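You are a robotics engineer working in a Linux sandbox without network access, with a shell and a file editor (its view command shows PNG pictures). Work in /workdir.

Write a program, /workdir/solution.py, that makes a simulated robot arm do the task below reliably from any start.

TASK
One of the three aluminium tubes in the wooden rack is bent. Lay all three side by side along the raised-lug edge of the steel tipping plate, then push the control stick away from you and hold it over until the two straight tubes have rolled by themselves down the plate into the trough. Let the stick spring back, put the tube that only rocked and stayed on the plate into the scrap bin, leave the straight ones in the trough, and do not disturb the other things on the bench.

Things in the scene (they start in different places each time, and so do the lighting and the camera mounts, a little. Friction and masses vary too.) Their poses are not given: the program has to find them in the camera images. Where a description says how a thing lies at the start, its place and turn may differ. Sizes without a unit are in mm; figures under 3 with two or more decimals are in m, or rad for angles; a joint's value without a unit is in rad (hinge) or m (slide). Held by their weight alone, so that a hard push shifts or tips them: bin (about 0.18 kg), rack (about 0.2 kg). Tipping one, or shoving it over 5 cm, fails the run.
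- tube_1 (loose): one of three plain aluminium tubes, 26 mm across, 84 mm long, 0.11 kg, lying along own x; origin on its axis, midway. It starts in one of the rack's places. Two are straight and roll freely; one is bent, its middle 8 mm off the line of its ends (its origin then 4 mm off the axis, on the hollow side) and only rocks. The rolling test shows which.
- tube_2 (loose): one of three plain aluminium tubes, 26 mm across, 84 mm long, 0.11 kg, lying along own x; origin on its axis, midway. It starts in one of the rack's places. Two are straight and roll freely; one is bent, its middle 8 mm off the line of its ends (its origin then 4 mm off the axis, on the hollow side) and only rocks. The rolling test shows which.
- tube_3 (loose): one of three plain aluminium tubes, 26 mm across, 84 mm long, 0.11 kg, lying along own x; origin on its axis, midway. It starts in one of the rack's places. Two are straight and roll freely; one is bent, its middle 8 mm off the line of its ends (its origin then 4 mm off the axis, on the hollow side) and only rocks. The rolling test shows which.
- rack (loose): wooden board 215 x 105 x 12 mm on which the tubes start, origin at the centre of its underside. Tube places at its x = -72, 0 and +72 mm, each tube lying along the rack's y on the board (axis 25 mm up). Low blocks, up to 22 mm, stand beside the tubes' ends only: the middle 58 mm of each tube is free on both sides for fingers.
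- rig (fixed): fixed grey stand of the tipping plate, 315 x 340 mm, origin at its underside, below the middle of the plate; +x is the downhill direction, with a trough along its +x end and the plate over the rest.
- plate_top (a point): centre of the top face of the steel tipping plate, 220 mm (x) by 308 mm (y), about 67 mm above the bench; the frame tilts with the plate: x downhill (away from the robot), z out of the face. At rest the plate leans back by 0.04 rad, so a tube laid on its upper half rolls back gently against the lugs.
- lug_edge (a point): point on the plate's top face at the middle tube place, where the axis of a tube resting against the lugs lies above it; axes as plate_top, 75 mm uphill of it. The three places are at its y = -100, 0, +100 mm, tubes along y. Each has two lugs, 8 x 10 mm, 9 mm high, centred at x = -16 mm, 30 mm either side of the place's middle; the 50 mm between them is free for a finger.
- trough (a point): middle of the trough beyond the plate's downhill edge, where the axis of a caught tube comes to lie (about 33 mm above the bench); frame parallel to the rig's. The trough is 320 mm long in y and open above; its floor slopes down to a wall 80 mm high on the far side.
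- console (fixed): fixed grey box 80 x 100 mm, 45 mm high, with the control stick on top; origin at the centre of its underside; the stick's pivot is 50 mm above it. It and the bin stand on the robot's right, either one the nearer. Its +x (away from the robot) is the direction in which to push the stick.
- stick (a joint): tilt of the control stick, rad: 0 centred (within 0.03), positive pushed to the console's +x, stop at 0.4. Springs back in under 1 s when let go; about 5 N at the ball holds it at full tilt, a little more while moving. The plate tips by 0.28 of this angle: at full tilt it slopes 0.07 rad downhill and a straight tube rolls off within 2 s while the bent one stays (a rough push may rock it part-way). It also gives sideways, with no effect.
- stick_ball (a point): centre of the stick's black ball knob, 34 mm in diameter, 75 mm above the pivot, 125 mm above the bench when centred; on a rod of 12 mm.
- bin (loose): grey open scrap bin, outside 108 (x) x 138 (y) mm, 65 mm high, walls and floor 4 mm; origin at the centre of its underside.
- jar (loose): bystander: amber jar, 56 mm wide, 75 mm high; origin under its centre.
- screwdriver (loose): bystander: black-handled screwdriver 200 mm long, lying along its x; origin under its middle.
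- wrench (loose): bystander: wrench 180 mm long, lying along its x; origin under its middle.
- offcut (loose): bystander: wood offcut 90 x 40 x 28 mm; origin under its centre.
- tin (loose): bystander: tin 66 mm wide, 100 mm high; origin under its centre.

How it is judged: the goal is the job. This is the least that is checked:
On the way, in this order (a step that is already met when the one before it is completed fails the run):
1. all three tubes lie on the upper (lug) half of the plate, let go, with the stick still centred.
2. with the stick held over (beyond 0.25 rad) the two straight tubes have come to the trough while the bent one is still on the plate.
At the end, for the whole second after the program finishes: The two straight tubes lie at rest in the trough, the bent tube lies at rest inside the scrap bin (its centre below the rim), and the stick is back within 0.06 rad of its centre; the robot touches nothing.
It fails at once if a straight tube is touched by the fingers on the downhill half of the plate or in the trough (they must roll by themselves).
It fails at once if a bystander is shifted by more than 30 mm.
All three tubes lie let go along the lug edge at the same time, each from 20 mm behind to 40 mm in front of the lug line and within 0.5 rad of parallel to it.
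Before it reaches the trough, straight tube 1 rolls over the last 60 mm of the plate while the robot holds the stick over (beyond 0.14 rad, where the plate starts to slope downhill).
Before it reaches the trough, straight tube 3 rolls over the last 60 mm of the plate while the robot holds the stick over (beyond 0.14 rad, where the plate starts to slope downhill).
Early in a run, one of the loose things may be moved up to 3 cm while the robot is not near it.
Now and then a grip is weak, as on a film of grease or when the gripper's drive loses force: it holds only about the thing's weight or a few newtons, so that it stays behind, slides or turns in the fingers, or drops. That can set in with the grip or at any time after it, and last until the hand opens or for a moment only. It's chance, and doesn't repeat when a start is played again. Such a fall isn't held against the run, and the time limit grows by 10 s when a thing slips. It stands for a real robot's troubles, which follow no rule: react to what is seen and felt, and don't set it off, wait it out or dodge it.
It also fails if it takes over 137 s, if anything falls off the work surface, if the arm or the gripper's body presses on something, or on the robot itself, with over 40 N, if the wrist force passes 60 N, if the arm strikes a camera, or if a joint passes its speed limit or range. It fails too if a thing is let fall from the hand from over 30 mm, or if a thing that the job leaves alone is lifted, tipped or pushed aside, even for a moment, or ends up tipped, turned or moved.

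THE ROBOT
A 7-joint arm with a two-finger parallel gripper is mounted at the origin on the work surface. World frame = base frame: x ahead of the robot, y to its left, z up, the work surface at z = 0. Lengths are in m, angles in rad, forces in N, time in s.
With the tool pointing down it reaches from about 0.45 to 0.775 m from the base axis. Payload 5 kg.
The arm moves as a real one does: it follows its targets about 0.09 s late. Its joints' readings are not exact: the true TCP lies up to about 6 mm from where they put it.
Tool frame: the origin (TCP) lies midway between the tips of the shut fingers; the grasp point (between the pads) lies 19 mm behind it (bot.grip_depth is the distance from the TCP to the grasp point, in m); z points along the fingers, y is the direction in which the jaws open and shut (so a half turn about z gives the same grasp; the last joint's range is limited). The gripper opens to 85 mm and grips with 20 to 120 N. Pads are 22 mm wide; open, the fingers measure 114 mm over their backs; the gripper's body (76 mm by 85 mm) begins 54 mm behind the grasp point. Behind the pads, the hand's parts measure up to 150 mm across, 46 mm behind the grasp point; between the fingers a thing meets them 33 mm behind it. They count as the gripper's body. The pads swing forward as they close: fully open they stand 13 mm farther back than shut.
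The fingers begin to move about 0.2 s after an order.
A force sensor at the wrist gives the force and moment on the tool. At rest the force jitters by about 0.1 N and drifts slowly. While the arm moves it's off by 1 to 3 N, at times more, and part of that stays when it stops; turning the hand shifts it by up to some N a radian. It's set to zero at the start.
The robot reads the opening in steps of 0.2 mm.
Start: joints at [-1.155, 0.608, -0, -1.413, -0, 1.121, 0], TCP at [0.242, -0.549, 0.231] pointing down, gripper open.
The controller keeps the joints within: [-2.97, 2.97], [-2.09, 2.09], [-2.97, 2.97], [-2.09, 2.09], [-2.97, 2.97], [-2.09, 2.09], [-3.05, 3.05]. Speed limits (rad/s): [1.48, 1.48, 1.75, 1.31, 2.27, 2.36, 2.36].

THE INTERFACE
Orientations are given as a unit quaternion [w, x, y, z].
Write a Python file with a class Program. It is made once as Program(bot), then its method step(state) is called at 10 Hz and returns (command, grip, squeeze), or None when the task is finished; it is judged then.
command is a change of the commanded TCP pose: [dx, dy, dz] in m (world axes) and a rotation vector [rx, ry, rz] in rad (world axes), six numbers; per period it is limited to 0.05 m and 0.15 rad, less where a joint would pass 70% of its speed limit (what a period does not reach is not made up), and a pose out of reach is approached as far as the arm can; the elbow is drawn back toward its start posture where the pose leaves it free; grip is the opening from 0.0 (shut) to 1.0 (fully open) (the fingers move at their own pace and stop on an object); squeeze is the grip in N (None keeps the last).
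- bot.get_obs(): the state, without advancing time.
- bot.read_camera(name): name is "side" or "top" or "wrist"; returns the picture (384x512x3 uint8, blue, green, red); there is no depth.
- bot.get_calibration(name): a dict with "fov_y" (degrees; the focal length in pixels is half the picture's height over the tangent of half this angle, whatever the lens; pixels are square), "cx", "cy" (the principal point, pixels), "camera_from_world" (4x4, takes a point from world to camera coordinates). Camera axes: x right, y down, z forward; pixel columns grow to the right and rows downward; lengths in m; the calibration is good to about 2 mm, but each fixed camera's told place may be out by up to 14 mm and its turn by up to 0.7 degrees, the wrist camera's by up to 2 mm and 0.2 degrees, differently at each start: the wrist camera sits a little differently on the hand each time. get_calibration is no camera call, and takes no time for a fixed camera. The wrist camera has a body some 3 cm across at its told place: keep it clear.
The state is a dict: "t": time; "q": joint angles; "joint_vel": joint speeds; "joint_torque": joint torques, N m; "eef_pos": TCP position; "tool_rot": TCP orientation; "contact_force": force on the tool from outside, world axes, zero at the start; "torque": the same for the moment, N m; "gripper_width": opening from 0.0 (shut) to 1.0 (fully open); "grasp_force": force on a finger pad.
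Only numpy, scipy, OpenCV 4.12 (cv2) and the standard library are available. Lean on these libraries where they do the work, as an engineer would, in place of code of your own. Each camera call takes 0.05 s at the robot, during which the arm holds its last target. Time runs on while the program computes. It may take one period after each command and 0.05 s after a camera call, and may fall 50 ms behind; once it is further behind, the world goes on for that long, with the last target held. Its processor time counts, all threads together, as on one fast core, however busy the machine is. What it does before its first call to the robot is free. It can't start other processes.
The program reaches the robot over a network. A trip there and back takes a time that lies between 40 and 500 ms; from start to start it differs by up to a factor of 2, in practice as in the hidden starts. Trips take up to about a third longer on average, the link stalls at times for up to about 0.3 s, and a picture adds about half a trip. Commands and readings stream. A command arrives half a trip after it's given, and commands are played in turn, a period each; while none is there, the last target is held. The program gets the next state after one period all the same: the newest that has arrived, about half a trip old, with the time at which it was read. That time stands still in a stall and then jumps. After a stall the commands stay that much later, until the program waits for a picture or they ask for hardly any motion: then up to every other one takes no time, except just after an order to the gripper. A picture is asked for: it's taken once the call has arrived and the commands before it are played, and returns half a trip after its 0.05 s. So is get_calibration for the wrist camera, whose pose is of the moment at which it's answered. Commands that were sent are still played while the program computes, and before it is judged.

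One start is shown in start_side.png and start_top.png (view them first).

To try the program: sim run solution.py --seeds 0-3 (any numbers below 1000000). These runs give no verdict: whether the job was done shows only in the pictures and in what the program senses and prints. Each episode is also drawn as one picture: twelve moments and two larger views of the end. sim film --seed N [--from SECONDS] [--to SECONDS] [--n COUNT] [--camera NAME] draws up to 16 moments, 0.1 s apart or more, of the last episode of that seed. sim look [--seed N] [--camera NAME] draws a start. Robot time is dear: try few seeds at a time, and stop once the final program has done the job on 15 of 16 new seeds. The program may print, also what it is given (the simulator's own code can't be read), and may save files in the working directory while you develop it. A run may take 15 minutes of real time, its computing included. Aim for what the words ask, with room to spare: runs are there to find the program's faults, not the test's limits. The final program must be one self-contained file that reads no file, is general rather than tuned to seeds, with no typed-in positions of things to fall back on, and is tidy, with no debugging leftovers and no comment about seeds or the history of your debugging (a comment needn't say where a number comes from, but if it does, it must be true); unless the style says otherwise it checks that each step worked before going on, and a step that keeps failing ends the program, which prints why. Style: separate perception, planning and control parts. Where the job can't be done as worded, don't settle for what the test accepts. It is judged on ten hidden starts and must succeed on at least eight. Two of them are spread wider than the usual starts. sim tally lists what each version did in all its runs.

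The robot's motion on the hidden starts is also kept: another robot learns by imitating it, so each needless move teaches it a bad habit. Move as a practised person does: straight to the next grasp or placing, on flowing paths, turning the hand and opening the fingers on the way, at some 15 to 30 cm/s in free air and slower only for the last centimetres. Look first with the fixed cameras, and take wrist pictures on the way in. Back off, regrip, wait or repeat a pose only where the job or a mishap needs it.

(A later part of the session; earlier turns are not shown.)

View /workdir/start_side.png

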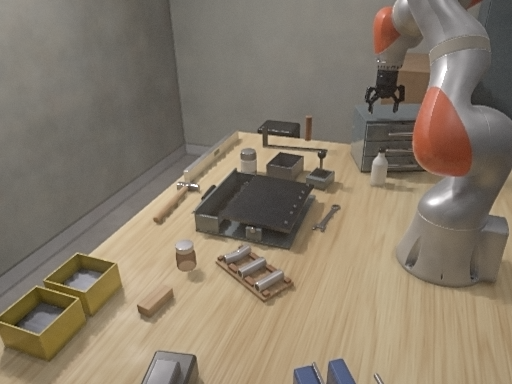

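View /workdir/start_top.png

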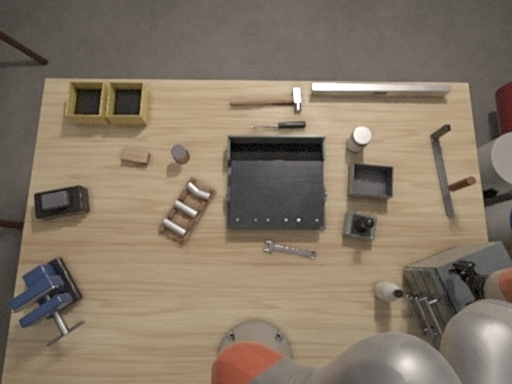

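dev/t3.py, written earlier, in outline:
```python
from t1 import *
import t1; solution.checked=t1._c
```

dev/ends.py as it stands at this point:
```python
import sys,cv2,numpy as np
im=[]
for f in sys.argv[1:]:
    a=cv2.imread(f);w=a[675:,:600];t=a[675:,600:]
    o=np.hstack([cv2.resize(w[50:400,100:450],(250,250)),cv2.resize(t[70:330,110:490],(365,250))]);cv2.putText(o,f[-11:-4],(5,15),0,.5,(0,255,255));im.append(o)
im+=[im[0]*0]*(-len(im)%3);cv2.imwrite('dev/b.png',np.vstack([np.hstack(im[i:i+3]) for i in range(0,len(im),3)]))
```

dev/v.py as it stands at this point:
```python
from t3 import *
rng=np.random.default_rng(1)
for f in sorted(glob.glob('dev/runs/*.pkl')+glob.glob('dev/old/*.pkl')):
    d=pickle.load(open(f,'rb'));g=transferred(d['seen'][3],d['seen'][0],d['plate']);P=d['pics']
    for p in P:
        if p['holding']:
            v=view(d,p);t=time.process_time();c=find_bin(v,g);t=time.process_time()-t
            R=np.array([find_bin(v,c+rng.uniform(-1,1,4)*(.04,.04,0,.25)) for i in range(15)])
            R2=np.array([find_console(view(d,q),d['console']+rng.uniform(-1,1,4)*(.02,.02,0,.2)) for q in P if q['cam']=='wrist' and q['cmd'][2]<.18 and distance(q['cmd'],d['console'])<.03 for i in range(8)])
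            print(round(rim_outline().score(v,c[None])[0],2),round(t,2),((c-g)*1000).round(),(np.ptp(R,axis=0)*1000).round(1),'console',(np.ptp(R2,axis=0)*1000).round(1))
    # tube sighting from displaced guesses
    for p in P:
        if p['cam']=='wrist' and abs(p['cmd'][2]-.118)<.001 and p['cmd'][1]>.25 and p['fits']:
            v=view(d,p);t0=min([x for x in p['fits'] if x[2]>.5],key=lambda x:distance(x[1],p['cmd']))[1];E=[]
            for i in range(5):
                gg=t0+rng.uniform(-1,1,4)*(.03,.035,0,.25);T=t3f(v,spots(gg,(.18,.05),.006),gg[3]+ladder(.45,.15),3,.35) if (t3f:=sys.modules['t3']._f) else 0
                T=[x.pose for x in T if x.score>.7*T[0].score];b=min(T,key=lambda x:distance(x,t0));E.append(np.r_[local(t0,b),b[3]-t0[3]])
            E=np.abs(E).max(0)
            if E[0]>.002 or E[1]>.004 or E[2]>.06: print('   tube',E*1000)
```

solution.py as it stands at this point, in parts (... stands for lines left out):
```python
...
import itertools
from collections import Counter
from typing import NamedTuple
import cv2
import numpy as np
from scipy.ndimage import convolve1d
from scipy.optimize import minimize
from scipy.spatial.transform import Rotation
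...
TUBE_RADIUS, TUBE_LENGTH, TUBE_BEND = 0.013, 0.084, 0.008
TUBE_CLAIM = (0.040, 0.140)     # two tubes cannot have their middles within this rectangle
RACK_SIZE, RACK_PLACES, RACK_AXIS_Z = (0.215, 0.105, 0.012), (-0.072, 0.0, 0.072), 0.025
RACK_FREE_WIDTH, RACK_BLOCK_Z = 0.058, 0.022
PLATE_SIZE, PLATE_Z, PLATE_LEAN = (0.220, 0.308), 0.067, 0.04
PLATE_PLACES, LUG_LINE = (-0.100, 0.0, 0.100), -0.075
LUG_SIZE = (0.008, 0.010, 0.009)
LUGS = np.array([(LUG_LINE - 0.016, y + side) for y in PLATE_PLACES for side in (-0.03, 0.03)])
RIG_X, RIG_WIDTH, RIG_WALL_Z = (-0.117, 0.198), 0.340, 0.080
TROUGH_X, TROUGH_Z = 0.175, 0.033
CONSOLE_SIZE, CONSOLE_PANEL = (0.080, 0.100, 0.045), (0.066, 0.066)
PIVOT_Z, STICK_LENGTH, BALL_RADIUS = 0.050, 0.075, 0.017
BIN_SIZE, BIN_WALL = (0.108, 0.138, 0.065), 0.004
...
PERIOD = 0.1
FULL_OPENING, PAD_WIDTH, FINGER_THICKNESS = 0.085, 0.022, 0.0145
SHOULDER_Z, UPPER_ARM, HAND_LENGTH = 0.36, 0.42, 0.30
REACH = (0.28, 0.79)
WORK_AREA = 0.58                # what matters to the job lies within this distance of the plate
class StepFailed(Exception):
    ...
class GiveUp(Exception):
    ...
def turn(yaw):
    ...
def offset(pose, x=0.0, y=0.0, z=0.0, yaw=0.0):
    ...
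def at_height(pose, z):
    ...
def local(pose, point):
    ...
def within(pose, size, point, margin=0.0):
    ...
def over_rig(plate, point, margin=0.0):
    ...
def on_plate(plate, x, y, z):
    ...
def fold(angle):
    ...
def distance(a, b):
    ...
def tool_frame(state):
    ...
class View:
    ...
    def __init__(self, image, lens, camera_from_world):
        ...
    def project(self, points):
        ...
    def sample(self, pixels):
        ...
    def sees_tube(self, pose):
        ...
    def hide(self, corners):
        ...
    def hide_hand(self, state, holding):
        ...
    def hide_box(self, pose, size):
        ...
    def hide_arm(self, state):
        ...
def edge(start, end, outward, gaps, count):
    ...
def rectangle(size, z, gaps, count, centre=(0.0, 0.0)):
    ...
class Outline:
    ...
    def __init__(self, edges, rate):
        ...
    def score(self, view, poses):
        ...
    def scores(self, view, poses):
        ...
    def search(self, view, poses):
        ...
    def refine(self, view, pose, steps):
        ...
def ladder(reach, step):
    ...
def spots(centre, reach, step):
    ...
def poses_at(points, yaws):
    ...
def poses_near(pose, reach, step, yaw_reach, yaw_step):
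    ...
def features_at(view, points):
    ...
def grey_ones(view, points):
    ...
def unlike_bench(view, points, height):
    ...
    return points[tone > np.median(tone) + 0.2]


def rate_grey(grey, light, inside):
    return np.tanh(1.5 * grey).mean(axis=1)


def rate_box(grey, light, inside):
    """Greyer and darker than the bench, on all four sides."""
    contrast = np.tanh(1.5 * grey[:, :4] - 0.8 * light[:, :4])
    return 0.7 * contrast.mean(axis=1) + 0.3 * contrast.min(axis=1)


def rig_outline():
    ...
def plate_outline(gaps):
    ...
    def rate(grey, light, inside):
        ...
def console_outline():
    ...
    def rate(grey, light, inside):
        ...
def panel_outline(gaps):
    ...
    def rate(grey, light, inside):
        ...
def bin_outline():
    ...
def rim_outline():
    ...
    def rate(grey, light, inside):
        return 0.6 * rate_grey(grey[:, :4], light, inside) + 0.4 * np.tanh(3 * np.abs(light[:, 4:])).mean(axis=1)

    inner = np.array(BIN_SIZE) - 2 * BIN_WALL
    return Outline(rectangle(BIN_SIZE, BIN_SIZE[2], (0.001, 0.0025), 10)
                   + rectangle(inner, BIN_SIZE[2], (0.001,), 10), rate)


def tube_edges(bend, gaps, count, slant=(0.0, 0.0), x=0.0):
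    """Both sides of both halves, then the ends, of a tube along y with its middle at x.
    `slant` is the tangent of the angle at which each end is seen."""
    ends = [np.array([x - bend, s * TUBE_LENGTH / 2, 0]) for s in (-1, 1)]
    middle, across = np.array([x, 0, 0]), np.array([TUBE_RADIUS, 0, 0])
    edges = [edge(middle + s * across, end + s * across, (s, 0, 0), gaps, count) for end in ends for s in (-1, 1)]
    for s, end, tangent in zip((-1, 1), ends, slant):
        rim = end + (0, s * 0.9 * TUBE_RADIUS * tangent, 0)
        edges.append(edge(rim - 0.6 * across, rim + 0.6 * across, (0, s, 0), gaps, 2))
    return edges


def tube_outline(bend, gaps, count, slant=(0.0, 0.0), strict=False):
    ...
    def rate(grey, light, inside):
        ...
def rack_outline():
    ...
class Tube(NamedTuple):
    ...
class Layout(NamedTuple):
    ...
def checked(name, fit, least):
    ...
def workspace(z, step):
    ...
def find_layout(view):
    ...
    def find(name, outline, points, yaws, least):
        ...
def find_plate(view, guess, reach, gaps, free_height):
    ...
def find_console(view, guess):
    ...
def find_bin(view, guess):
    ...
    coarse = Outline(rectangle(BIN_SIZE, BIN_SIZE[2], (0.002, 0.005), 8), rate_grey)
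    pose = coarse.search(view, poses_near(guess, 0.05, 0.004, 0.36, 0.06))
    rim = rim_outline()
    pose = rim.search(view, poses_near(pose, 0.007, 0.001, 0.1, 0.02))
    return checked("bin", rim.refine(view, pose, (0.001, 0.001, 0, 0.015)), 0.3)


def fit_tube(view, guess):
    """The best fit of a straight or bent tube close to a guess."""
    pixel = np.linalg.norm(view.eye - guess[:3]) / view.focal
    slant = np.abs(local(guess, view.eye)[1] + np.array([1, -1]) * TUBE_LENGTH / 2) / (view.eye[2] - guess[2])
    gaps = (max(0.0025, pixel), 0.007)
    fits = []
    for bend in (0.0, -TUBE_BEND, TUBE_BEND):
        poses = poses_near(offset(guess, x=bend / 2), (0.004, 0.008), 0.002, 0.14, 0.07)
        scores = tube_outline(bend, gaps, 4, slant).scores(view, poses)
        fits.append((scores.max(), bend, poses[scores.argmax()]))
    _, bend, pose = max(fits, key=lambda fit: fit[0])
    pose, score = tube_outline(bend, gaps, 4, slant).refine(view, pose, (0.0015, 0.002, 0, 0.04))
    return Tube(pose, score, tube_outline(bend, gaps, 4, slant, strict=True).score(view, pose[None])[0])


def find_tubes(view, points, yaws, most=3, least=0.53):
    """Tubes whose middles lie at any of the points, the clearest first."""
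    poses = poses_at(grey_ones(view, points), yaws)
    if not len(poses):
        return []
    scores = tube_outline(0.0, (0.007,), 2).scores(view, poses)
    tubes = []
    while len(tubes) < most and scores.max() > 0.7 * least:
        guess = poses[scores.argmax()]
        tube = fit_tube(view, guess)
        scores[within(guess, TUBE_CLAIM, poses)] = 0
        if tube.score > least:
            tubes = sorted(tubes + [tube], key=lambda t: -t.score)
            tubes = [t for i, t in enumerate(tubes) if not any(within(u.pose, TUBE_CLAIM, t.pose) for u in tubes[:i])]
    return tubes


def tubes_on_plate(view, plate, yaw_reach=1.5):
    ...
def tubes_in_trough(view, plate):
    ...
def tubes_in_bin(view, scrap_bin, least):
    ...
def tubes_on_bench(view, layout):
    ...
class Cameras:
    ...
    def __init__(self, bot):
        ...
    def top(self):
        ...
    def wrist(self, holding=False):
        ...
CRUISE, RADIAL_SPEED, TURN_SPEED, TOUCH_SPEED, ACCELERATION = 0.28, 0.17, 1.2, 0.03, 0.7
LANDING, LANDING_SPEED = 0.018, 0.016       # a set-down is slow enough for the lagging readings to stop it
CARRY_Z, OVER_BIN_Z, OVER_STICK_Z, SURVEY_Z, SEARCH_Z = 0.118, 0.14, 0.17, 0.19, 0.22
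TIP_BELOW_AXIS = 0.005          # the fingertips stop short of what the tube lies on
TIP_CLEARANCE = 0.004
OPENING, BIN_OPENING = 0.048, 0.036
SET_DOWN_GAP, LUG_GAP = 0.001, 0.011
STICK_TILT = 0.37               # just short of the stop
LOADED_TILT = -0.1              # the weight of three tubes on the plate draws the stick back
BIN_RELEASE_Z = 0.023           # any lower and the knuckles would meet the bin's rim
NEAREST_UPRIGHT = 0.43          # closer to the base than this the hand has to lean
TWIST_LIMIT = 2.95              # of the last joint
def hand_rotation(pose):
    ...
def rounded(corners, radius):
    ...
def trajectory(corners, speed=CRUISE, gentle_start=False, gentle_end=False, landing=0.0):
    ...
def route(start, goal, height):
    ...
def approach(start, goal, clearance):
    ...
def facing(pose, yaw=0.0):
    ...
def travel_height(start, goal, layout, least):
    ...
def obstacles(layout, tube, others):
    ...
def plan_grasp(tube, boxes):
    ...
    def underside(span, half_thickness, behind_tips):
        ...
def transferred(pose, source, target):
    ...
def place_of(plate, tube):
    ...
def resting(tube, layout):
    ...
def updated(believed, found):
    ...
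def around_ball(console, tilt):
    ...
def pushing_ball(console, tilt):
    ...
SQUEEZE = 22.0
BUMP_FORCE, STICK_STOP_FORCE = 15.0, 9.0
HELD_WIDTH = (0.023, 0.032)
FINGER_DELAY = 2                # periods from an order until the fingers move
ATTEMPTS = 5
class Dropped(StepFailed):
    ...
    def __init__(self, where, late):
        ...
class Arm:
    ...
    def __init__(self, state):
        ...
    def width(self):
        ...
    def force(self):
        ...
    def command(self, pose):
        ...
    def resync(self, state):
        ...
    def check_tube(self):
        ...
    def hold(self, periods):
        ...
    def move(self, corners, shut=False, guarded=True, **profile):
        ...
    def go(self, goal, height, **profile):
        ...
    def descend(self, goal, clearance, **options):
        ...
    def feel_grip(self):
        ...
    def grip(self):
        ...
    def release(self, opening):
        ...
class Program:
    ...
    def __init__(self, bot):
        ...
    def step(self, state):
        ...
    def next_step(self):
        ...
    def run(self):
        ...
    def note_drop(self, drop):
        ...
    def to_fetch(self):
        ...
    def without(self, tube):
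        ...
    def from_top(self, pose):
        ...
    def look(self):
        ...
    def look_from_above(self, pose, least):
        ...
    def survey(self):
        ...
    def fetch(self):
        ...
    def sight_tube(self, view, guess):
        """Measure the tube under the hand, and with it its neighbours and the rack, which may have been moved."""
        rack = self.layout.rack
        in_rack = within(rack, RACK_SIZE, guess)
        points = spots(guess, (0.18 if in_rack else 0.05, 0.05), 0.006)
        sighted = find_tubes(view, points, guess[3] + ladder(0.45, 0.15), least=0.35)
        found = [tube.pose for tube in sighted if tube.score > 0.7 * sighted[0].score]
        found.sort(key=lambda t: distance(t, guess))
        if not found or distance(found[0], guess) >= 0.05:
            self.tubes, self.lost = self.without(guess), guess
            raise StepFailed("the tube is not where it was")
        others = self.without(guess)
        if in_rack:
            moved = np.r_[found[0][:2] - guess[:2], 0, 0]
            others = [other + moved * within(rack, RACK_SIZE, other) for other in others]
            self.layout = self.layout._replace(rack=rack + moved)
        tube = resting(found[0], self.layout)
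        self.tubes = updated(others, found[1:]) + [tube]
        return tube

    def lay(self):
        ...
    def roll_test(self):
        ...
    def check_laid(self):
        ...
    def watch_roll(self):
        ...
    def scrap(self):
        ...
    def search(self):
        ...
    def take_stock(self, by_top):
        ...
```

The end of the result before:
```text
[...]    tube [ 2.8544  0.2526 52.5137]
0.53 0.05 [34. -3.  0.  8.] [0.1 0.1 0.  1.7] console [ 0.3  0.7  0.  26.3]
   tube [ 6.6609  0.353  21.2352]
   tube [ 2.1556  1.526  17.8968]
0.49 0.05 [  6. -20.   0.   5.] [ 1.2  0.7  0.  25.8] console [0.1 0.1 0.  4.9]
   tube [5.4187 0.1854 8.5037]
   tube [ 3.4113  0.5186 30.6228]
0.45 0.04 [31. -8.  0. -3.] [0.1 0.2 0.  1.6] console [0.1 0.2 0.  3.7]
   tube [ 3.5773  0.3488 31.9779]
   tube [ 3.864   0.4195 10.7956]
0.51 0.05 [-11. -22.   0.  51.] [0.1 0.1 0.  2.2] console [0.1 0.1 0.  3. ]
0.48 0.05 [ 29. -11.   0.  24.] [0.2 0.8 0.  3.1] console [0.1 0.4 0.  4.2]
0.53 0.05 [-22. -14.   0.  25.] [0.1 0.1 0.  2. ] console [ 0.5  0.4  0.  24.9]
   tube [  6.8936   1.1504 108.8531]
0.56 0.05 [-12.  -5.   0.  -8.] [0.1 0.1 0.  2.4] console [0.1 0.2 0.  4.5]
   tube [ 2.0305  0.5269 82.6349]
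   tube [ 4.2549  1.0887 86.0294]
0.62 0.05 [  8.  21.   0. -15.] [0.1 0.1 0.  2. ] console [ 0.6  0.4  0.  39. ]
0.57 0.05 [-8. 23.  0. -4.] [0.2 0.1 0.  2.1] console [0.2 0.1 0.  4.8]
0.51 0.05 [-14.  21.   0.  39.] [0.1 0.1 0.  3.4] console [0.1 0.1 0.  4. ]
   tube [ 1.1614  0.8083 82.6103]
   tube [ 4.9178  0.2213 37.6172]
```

```bash
cd /workdir; cat > dev/v.py <<'E'
from t3 import *
import t3
rng=np.random.default_rng(1);out=[];A=[];tt=[]
for f in sorted(glob.glob('dev/runs/*.pkl')+glob.glob('dev/old/*.pkl')):
    d=pickle.load(open(f,'rb'));P=d['pics']
    for p in P:
        if p['cam']=='wrist' and abs(p['cmd'][2]-.118)<.001 and p['cmd'][1]>.25 and p['fits']:
            v=view(d,p);t0=min([x for x in p['fits'] if x[2]>.5],key=lambda x:distance(x[1],p['cmd']))[1];E=[];Q=[]
            for i in range(6):
                gg=t0+rng.uniform(-1,1,4)*(.03,.035,0,.25);t=time.process_time();T=t3._f(v,spots(gg,(.18,.05),.006),gg[3]+ladder(.45,.15),3,.35);tt.append(time.process_time()-t)
                b=min(T,key=lambda x:distance(x.pose,t0));E.append(np.r_[local(t0,b.pose),b.pose[3]-t0[3]]);Q.append(b)
            e=np.ptp(E,axis=0);A.append(e)
            o=up(p['im'][100:290,150:290],2.5);v.projection=np.array([[1,0,-150],[0,1,-100],[0,0,1]])@v.projection
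            for b,col in((Q[np.argmin(np.array(E)[:,0])],(0,0,255)),(Q[np.argmax(np.array(E)[:,0])],(0,255,0))):
                draw(o,v,Outline(tube_edges(0,(.001,),4),None),b.pose,2.5,col);cv2.putText(o,f'{b.score:.2f}',(5,20+col[1]//12),0,.6,col)
            out.append(o)
A=np.array(A);print(len(A),np.percentile(A,[50,90,100],axis=0)*1000,np.mean(tt))
mont([out[i] for i in np.argsort(-A[:,0])[:10]],5,'dev/a.png')
E
OMP_NUM_THREADS=1 python3 dev/v.py
```

View /workdir/dev/a.png

```text
56 [[  0.2027   0.392    9.5512]
 [  3.8771   0.9728  67.2309]
 [  7.6437   1.3761 139.176 ]] 0.025532834300595258
```

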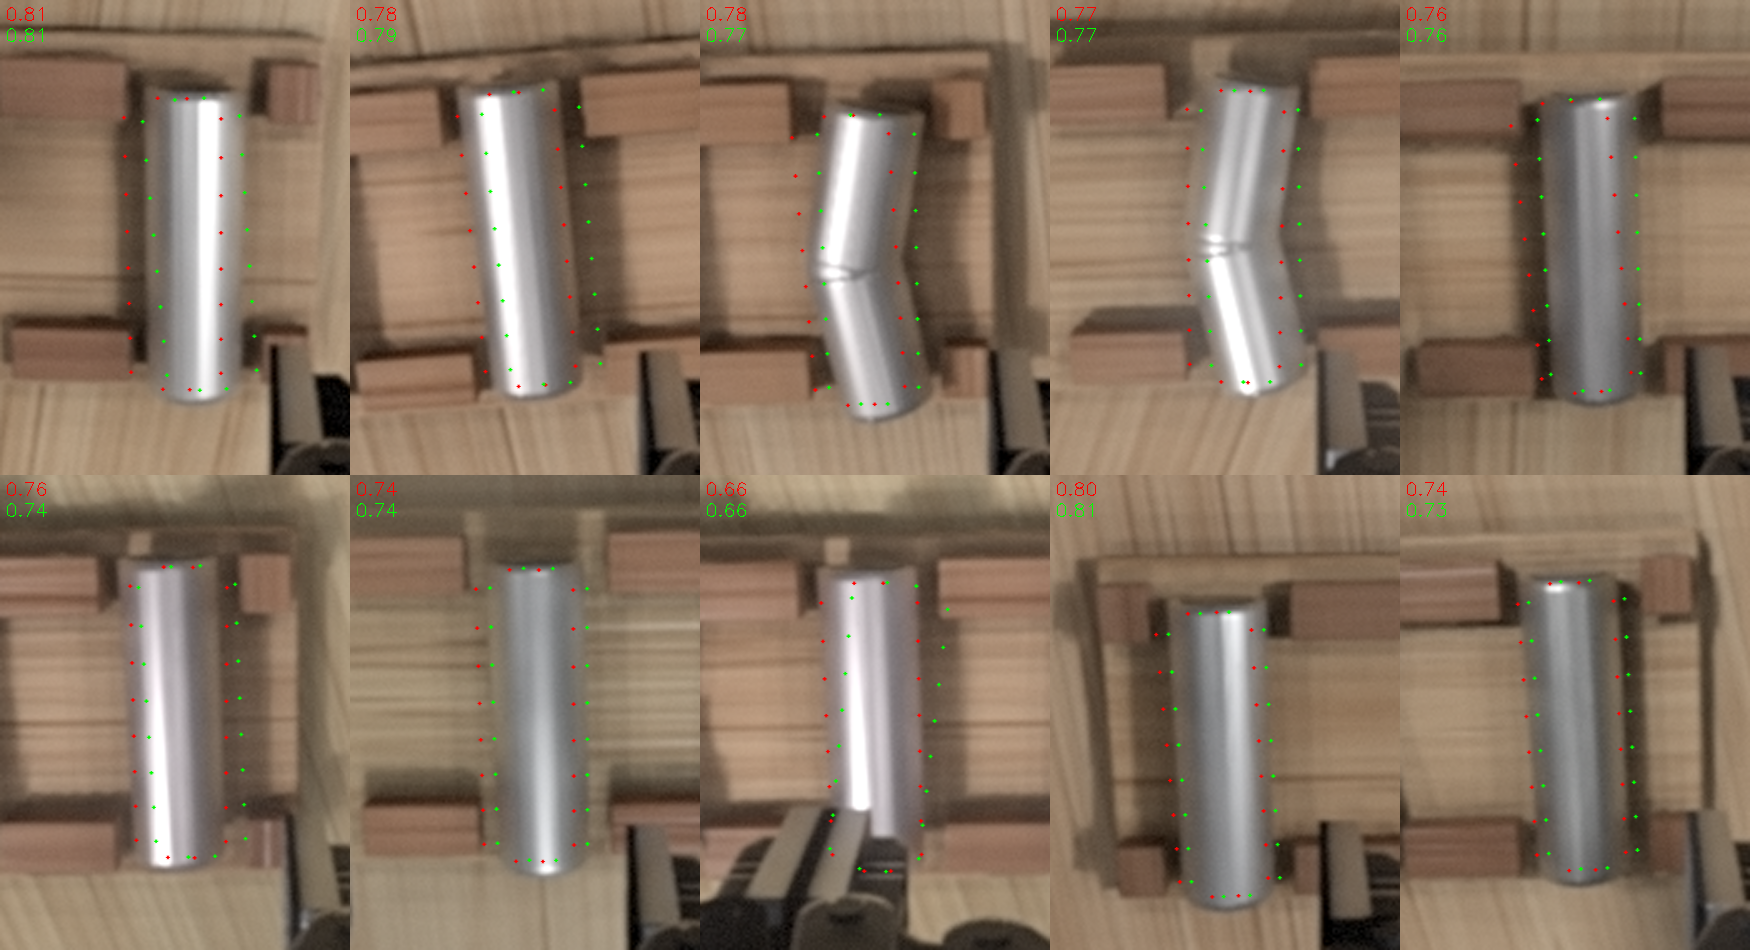

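```bash
cd /workdir; python3 - <<'E'
s=open('solution.py').read()
def rep(a,b):
    global s
    assert s.count(a)==1,(s.count(a),a)
    s=s.replace(a,b)
i=s.index("def fit_tube");j=s.index("def find_tubes")
s=s[:i]+'''def best_bend(view, guess, make_outline, reach):
    """The best fit close to a guess among a straight tube and one bent either way: pose, score, bend."""
    fits = []
    for bend in (0.0, -TUBE_BEND, TUBE_BEND):
        poses = poses_near(offset(guess, x=bend / 2), reach, 0.002, 0.2, 0.05)
        scores = make_outline(bend).scores(view, poses)
        fits.append((scores.max(), bend, poses[scores.argmax()]))
    _, bend, pose = max(fits, key=lambda fit: fit[0])
    return *make_outline(bend).refine(view, pose, (0.0015, 0.002, 0, 0.04)), bend


def end_slant(view, pose):
    """The tangents of the angles at which a tube's two ends are seen."""
    return np.abs(local(pose, view.eye)[1] + np.array([1, -1]) * TUBE_LENGTH / 2) / (view.eye[2] - pose[2])


def fit_tube(view, guess):
    pixel = np.linalg.norm(view.eye - guess[:3]) / view.focal
    gaps, slant = (max(0.0025, pixel), 0.007), end_slant(view, guess)
    pose, score, bend = best_bend(view, guess, lambda b: tube_outline(b, gaps, 4, slant), (0.004, 0.008))
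    return Tube(pose, score, tube_outline(bend, gaps, 4, slant, strict=True).score(view, pose[None])[0])


def centre_tube(view, pose, on_steel):
    """A sighted tube's pose by its silhouette alone, which its highlights cannot pull aside."""
    rate, slant = rate_bright if on_steel else rate_grey, end_slant(view, pose)
    return best_bend(view, pose, lambda b: Outline(tube_edges(b, (0.0015, 0.003), 6, slant), rate), (0.008, 0.004))[0]


'''+s[j:]
rep("def rate_box(","def rate_bright(grey, light, inside):\n    return np.tanh(2 * light).mean(axis=1)\n\n\ndef rate_box(")
rep('''        others = self.without(guess)
        if in_rack:
            moved = np.r_[found[0][:2] - guess[:2], 0, 0]''','''        tube = centre_tube(view, found[0], on_steel=within(self.layout.plate, PLATE_SIZE, guess))
        others = self.without(guess)
        if in_rack:
            moved = np.r_[tube[:2] - guess[:2], 0, 0]''')
rep("tube = resting(found[0], self.layout)","tube = resting(tube, self.layout)")
open('solution.py','w').write(s)
v=open('dev/v.py').read()
v=v.replace("abs(p['cmd'][2]-.118)<.001 and p['cmd'][1]>.25 and p['fits']:","(abs(p['cmd'][2]-.118)<.001 and p['cmd'][1]>.25 or (st:=abs(p['cmd'][2]-.17)<.001 and within(d['plate'],PLATE_SIZE,p['cmd']))) and p['fits']:")
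v=v.replace("E.append(np.r_[local","b=b._replace(pose=centre_tube(v,b.pose,p['cmd'][2]>.15));E.append(np.r_[local").replace("[:10]],5","[:5]]+out[-10:],5")
open('dev/v.py','w').write(v)
E
OMP_NUM_THREADS=1 python3 dev/v.py
```

View /workdir/dev/a.png

```text
76 [[ 0.0856  0.1237  3.1175]
 [ 0.1789  0.2828  7.9264]
 [11.2459  0.6876 58.2515]] 0.03626465023464908
```

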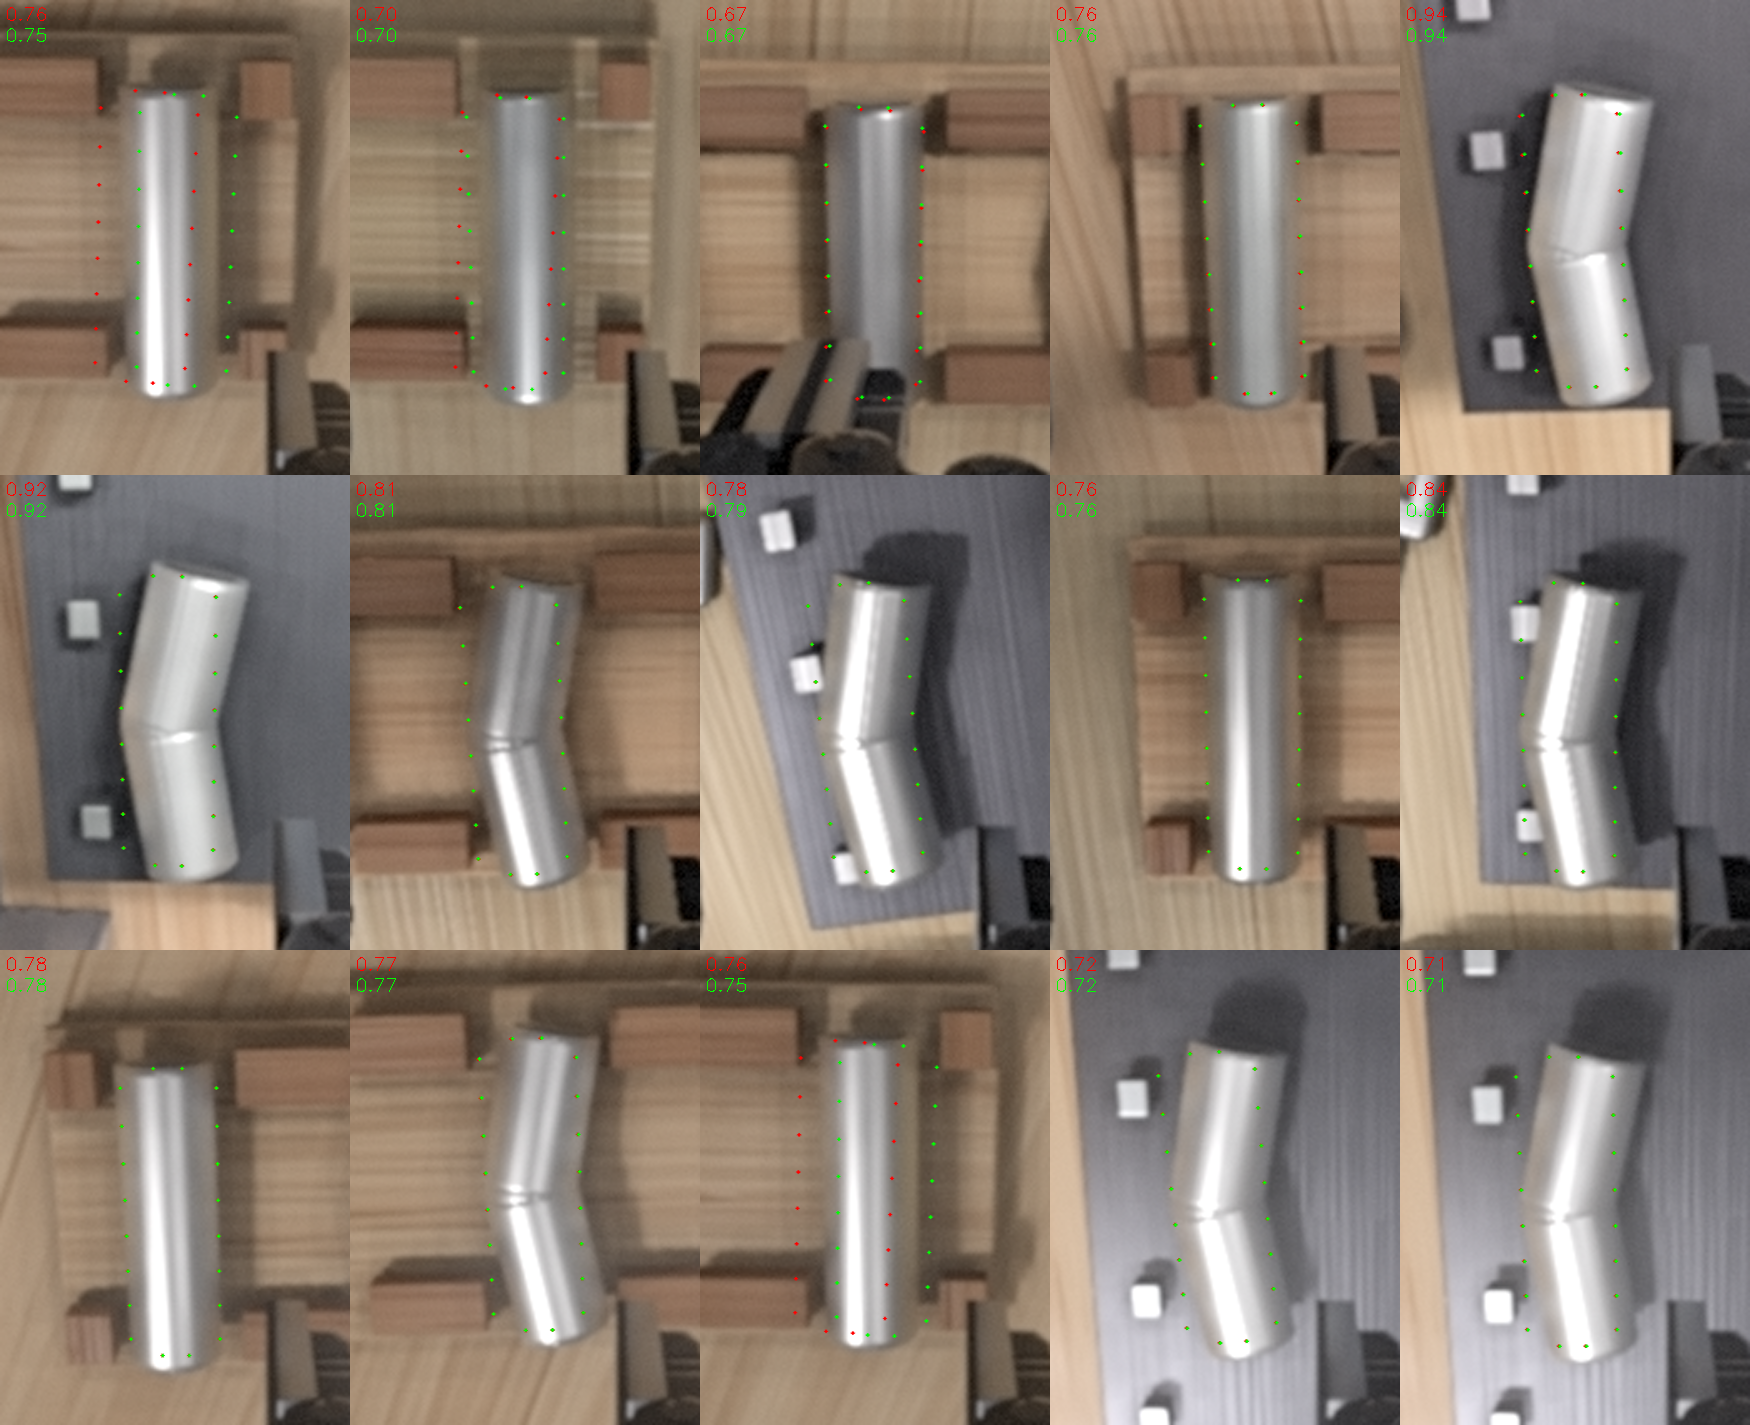

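```bash
cd /workdir; python3 - <<'E'
s=open('solution.py').read()
def rep(a,b):
    global s
    assert s.count(a)==1,(s.count(a),a)
    s=s.replace(a,b)
rep("slant=(0.0, 0.0), x=0.0):","slant=(0.0, 0.0), x=0.0, radius=TUBE_RADIUS):")
rep("np.array([TUBE_RADIUS, 0, 0])","np.array([radius, 0, 0])")
i=s.index("def centre_tube");j=s.index("def find_tubes")
s=s[:i]+'''def centre_tube(view, pose, on_steel):
    """A sighted tube's pose by its silhouette alone, which its highlights cannot pull aside.
    On wood its flanks mirror the wood, so that it looks narrower."""
    rate, radius = (rate_bright, TUBE_RADIUS) if on_steel else (rate_grey, 0.75 * TUBE_RADIUS)

    def silhouette(bend):
        return Outline(tube_edges(bend, (0.0015, 0.003, 0.006), 5, end_slant(view, pose), radius=radius), rate)

    return best_bend(view, pose, silhouette, (0.008, 0.004))[0]


'''+s[j:]
open('solution.py','w').write(s)
E
OMP_NUM_THREADS=1 python3 dev/v.py; awk 'length>120{print FILENAME": "FNR}' solution.py
```

View /workdir/dev/a.png

```text
76 [[  0.0972   0.1224   3.8667]
 [  0.5224   0.4641  29.1547]
 [  2.7465   1.4222 111.3989]] 0.03772962147587722
```

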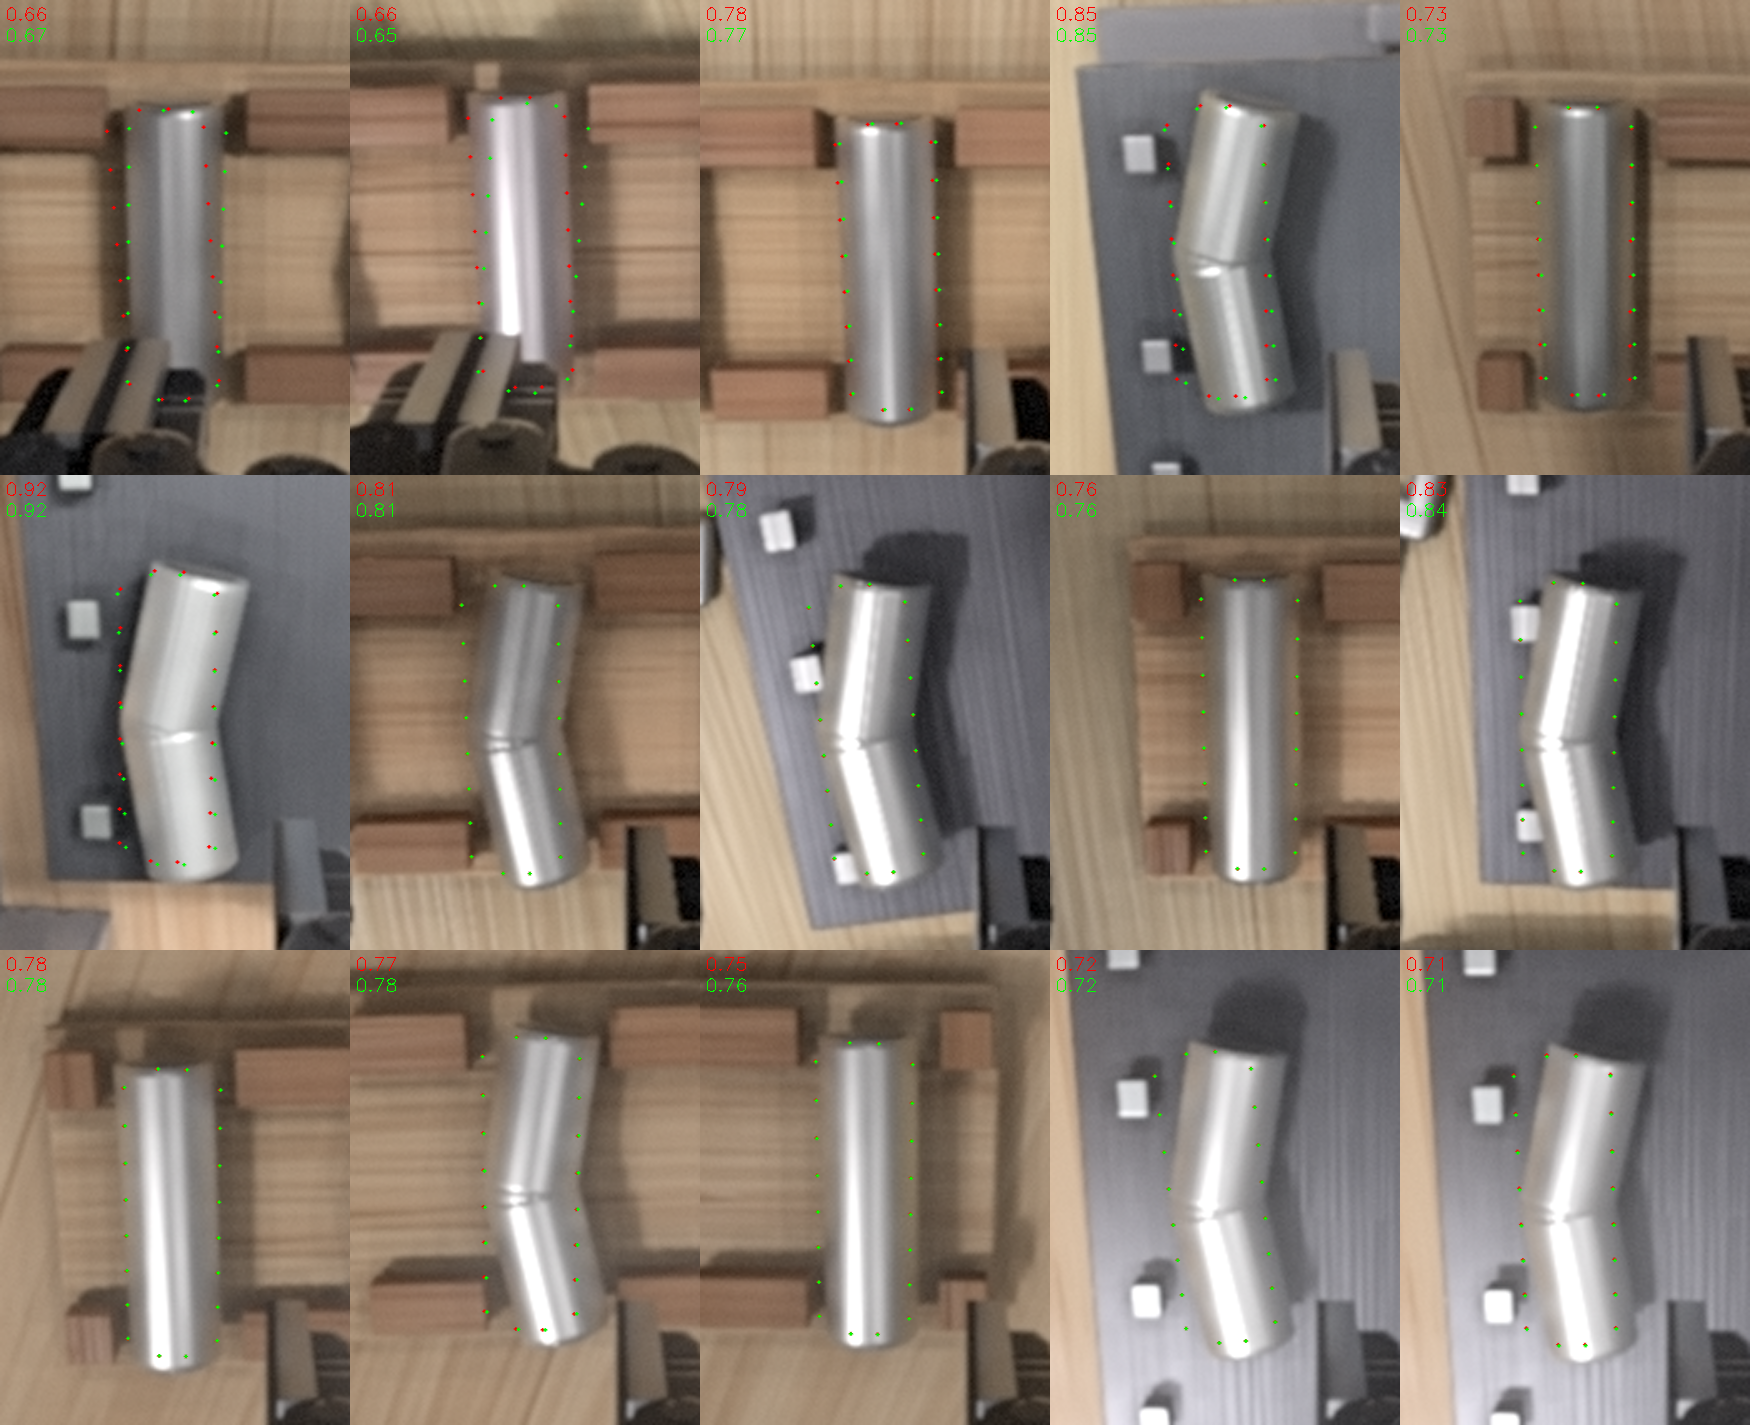

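```bash
cd /workdir; sim run solution.py --seeds 7000-7007 | grep -v "printed\|drawn"; python3 dev/ends.py $(ls pics/film_*_700[0-7].png)
```

View /workdir/dev/b.png

```text
seed 7000: ran (54.04 s, 0.64 s of it while the program computed)
  peaks (forces smoothed over 0.04 s; joint_speed as a share of its limit): {'wrist_N': 6.21, 'joint_speed': 0.48}
    Done: two tubes rolled into the trough and the bent one is in the bin.
seed 7001: ran (50.32 s, 0.58 s of it while the program computed)
  peaks (forces smoothed over 0.04 s; joint_speed as a share of its limit): {'wrist_N': 6.4, 'joint_speed': 0.47}
    Done: two tubes rolled into the trough and the bent one is in the bin.
seed 7002: ran (51.03 s, 0.63 s of it while the program computed)
  peaks (forces smoothed over 0.04 s; joint_speed as a share of its limit): {'wrist_N': 6.49, 'joint_speed': 0.49}
    Done: two tubes rolled into the trough and the bent one is in the bin.
seed 7003: ran (54.12 s, 0.61 s of it while the program computed)
  peaks (forces smoothed over 0.04 s; joint_speed as a share of its limit): {'wrist_N': 6.2, 'joint_speed': 0.44}
    Done: two tubes rolled into the trough and the bent one is in the bin.
seed 7004: ran (60.79 s, 0.61 s of it while the program computed)
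  peaks (forces smoothed over 0.04 s; joint_speed as a share of its limit): {'wrist_N': 6.42, 'joint_speed': 0.54}
    20.0 s, lay: the tube slipped out of the fingers.
    Done: two tubes rolled into the trough and the bent one is in the bin.
seed 7005: ran (53.48 s, 0.57 s of it while the program computed)
  peaks (forces smoothed over 0.04 s; joint_speed as a share of its limit): {'wrist_N': 6.46, 'joint_speed': 0.51}
    Done: two tubes rolled into the trough and the bent one is in the bin.
seed 7006: ran (53.94 s, 0.63 s of it while the program computed)
  peaks (forces smoothed over 0.04 s; joint_speed as a share of its limit): {'wrist_N': 6.47, 'joint_speed': 0.52}
    Done: two tubes rolled into the trough and the bent one is in the bin.
seed 7007: ran (59.9 s, 0.72 s of it while the program computed)
  peaks (forces smoothed over 0.04 s; joint_speed as a share of its limit): {'wrist_N': 6.34, 'joint_speed': 0.45}
    9.6 s, lay: the tube slipped out of the fingers.
    30.8 s, lay: the tube slipped out of the fingers.
    Done: two tubes rolled into the trough and the bent one is in the bin.
8 run
```

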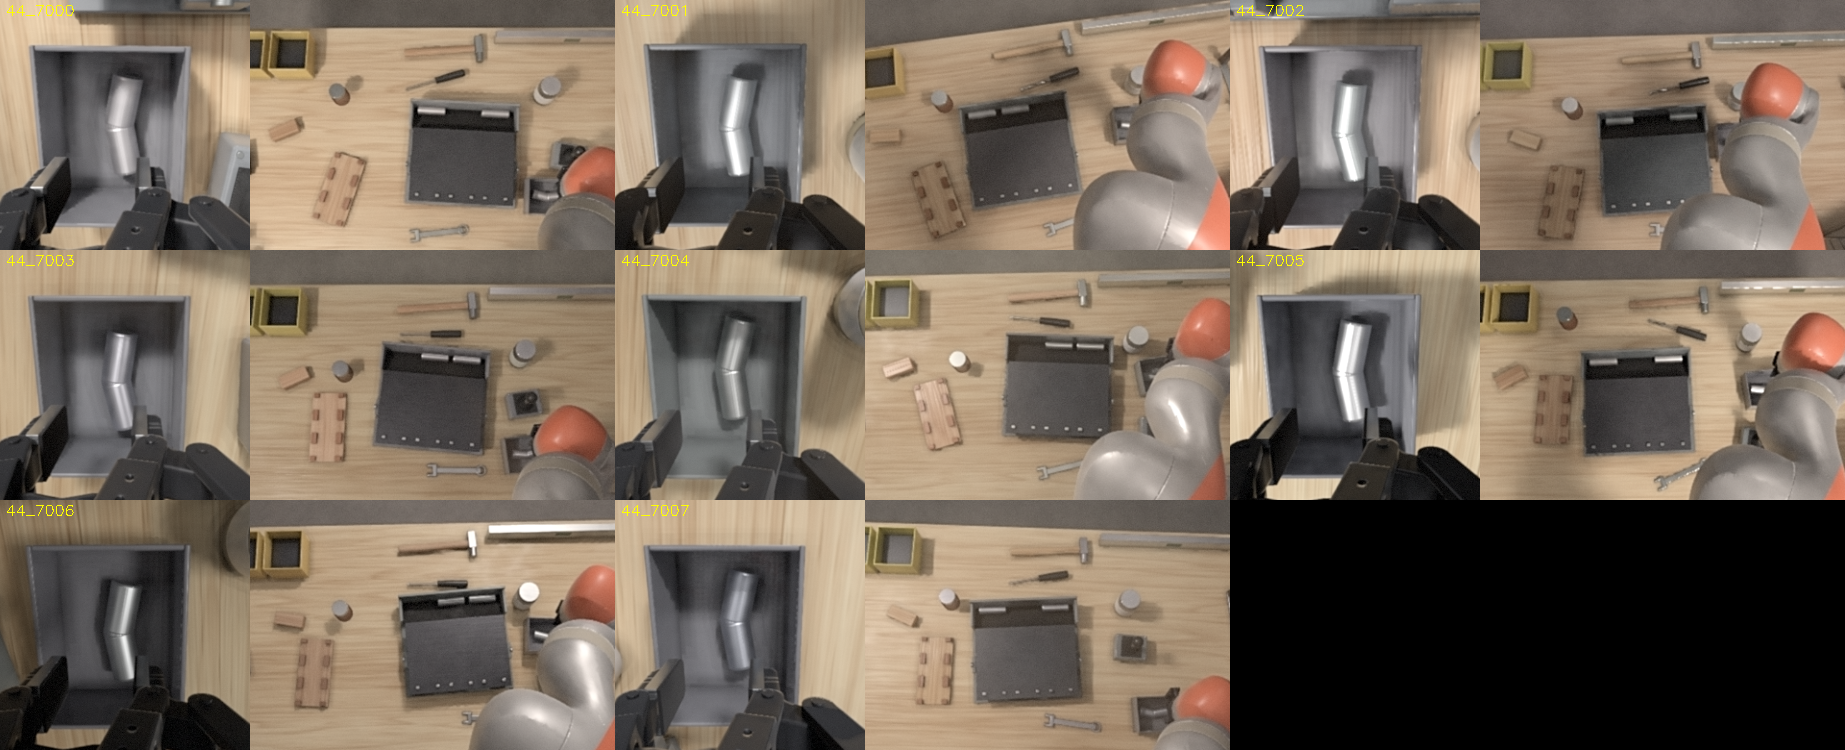

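```bash
cd /workdir; sim run solution.py --seeds 7008-7015 | grep -v "printed\|drawn"; python3 dev/ends.py $(ls pics/film_*_700[89].png pics/film_*_701[0-5].png)
```

View /workdir/dev/b.png

```text
seed 7008: ran (52.89 s, 0.59 s of it while the program computed)
  peaks (forces smoothed over 0.04 s; joint_speed as a share of its limit): {'wrist_N': 5.97, 'joint_speed': 0.47}
    Done: two tubes rolled into the trough and the bent one is in the bin.
seed 7009: ran (57.01 s, 0.68 s of it while the program computed)
  peaks (forces smoothed over 0.04 s; joint_speed as a share of its limit): {'wrist_N': 6.42, 'joint_speed': 0.49}
    Done: two tubes rolled into the trough and the bent one is in the bin.
seed 7010: ran (51.03 s, 0.67 s of it while the program computed)
  peaks (forces smoothed over 0.04 s; joint_speed as a share of its limit): {'wrist_N': 6.12, 'joint_speed': 0.48}
    Done: two tubes rolled into the trough and the bent one is in the bin.
seed 7011: ran (56.03 s, 0.64 s of it while the program computed)
  peaks (forces smoothed over 0.04 s; joint_speed as a share of its limit): {'wrist_N': 6.43, 'joint_speed': 0.53}
    Done: two tubes rolled into the trough and the bent one is in the bin.
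seed 7012: ran (51.68 s, 0.57 s of it while the program computed)
  peaks (forces smoothed over 0.04 s; joint_speed as a share of its limit): {'wrist_N': 6.55, 'joint_speed': 0.49}
    Done: two tubes rolled into the trough and the bent one is in the bin.
seed 7013: ran (56.04 s, 0.56 s of it while the program computed)
  peaks (forces smoothed over 0.04 s; joint_speed as a share of its limit): {'wrist_N': 6.73, 'joint_speed': 0.52}
    Done: two tubes rolled into the trough and the bent one is in the bin.
seed 7014: ran (54.88 s, 0.57 s of it while the program computed)
  peaks (forces smoothed over 0.04 s; joint_speed as a share of its limit): {'wrist_N': 8.34, 'joint_speed': 0.56}
    Done: two tubes rolled into the trough and the bent one is in the bin.
seed 7015: ran (50.31 s, 0.61 s of it while the program computed)
  peaks (forces smoothed over 0.04 s; joint_speed as a share of its limit): {'wrist_N': 6.31, 'joint_speed': 0.51}
    Done: two tubes rolled into the trough and the bent one is in the bin.
8 run
```

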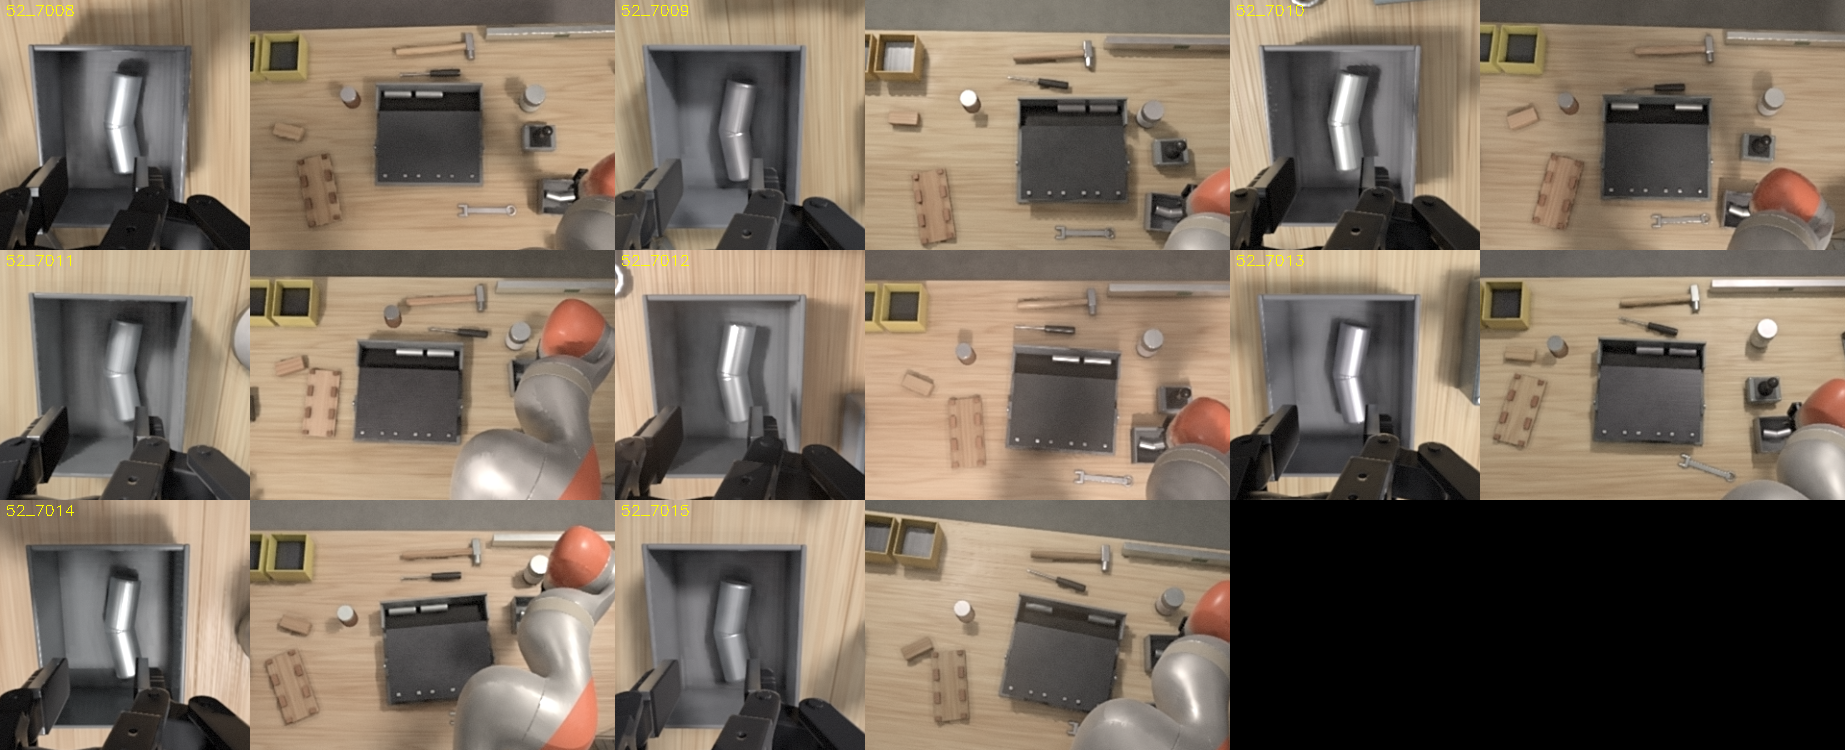

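```bash
cd /workdir && python -m py_compile solution.py && wc -l solution.py && grep -niE 'seed|debug|imwrite|open\(' solution.py; sim tally
```

```text
1072 solution.py
versions 1-3: 5 runs
version 4, dev/_p.py: 4 runs, on seeds 1-4; peak wrist force 61 N, highest fall 0 mm, largest shift of a thing to be left alone 0 mm
version 5, dev/_p.py: 6 runs, on seeds 1-6; peak wrist force 8 N, highest fall 20 mm, largest shift of a thing to be left alone 0 mm
version 6, dev/_p.py: 1 runs, on seeds 7; peak wrist force 6 N, highest fall 80 mm, largest shift of a thing to be left alone 8 mm
version 7, dev/_p.py: 1 runs, on seeds 8; peak wrist force 4 N, highest fall 52 mm, largest shift of a thing to be left alone 0 mm
version 8, dev/_p.py: 1 runs, on seeds 9; peak wrist force 6 N, highest fall 26 mm, largest shift of a thing to be left alone 0 mm
version 9, dev/_p.py: 1 runs, on seeds 10; peak wrist force 13 N, highest fall 55 mm, largest shift of a thing to be left alone 0 mm
version 10, dev/_p.py: 6 runs, on seeds 122,128,140,154,173,183; peak wrist force 20 N, highest fall 20 mm, largest shift of a thing to be left alone 0 mm
version 11, dev/_p.py: 1 runs, on seeds 11; peak wrist force 65 N, highest fall 24 mm, largest shift of a thing to be left alone 0 mm
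version 12, dev/_p.py: 1 runs, on seeds 11; peak wrist force 21 N, highest fall 24 mm, largest shift of a thing to be left alone 0 mm
version 13, solution.py: 8 runs, on seeds 5000-5007; peak wrist force 19 N, highest fall 18 mm, largest shift of a thing to be left alone 1 mm
version 14, dev/_p.py: 1 runs, on seeds 5003; peak wrist force 20 N, highest fall 20 mm, largest shift of a thing to be left alone 0 mm
version 15, solution.py as it stands: 16 runs, on seeds 7000-7015; peak wrist force 8 N, highest fall 21 mm, largest shift of a thing to be left alone 0 mm
```

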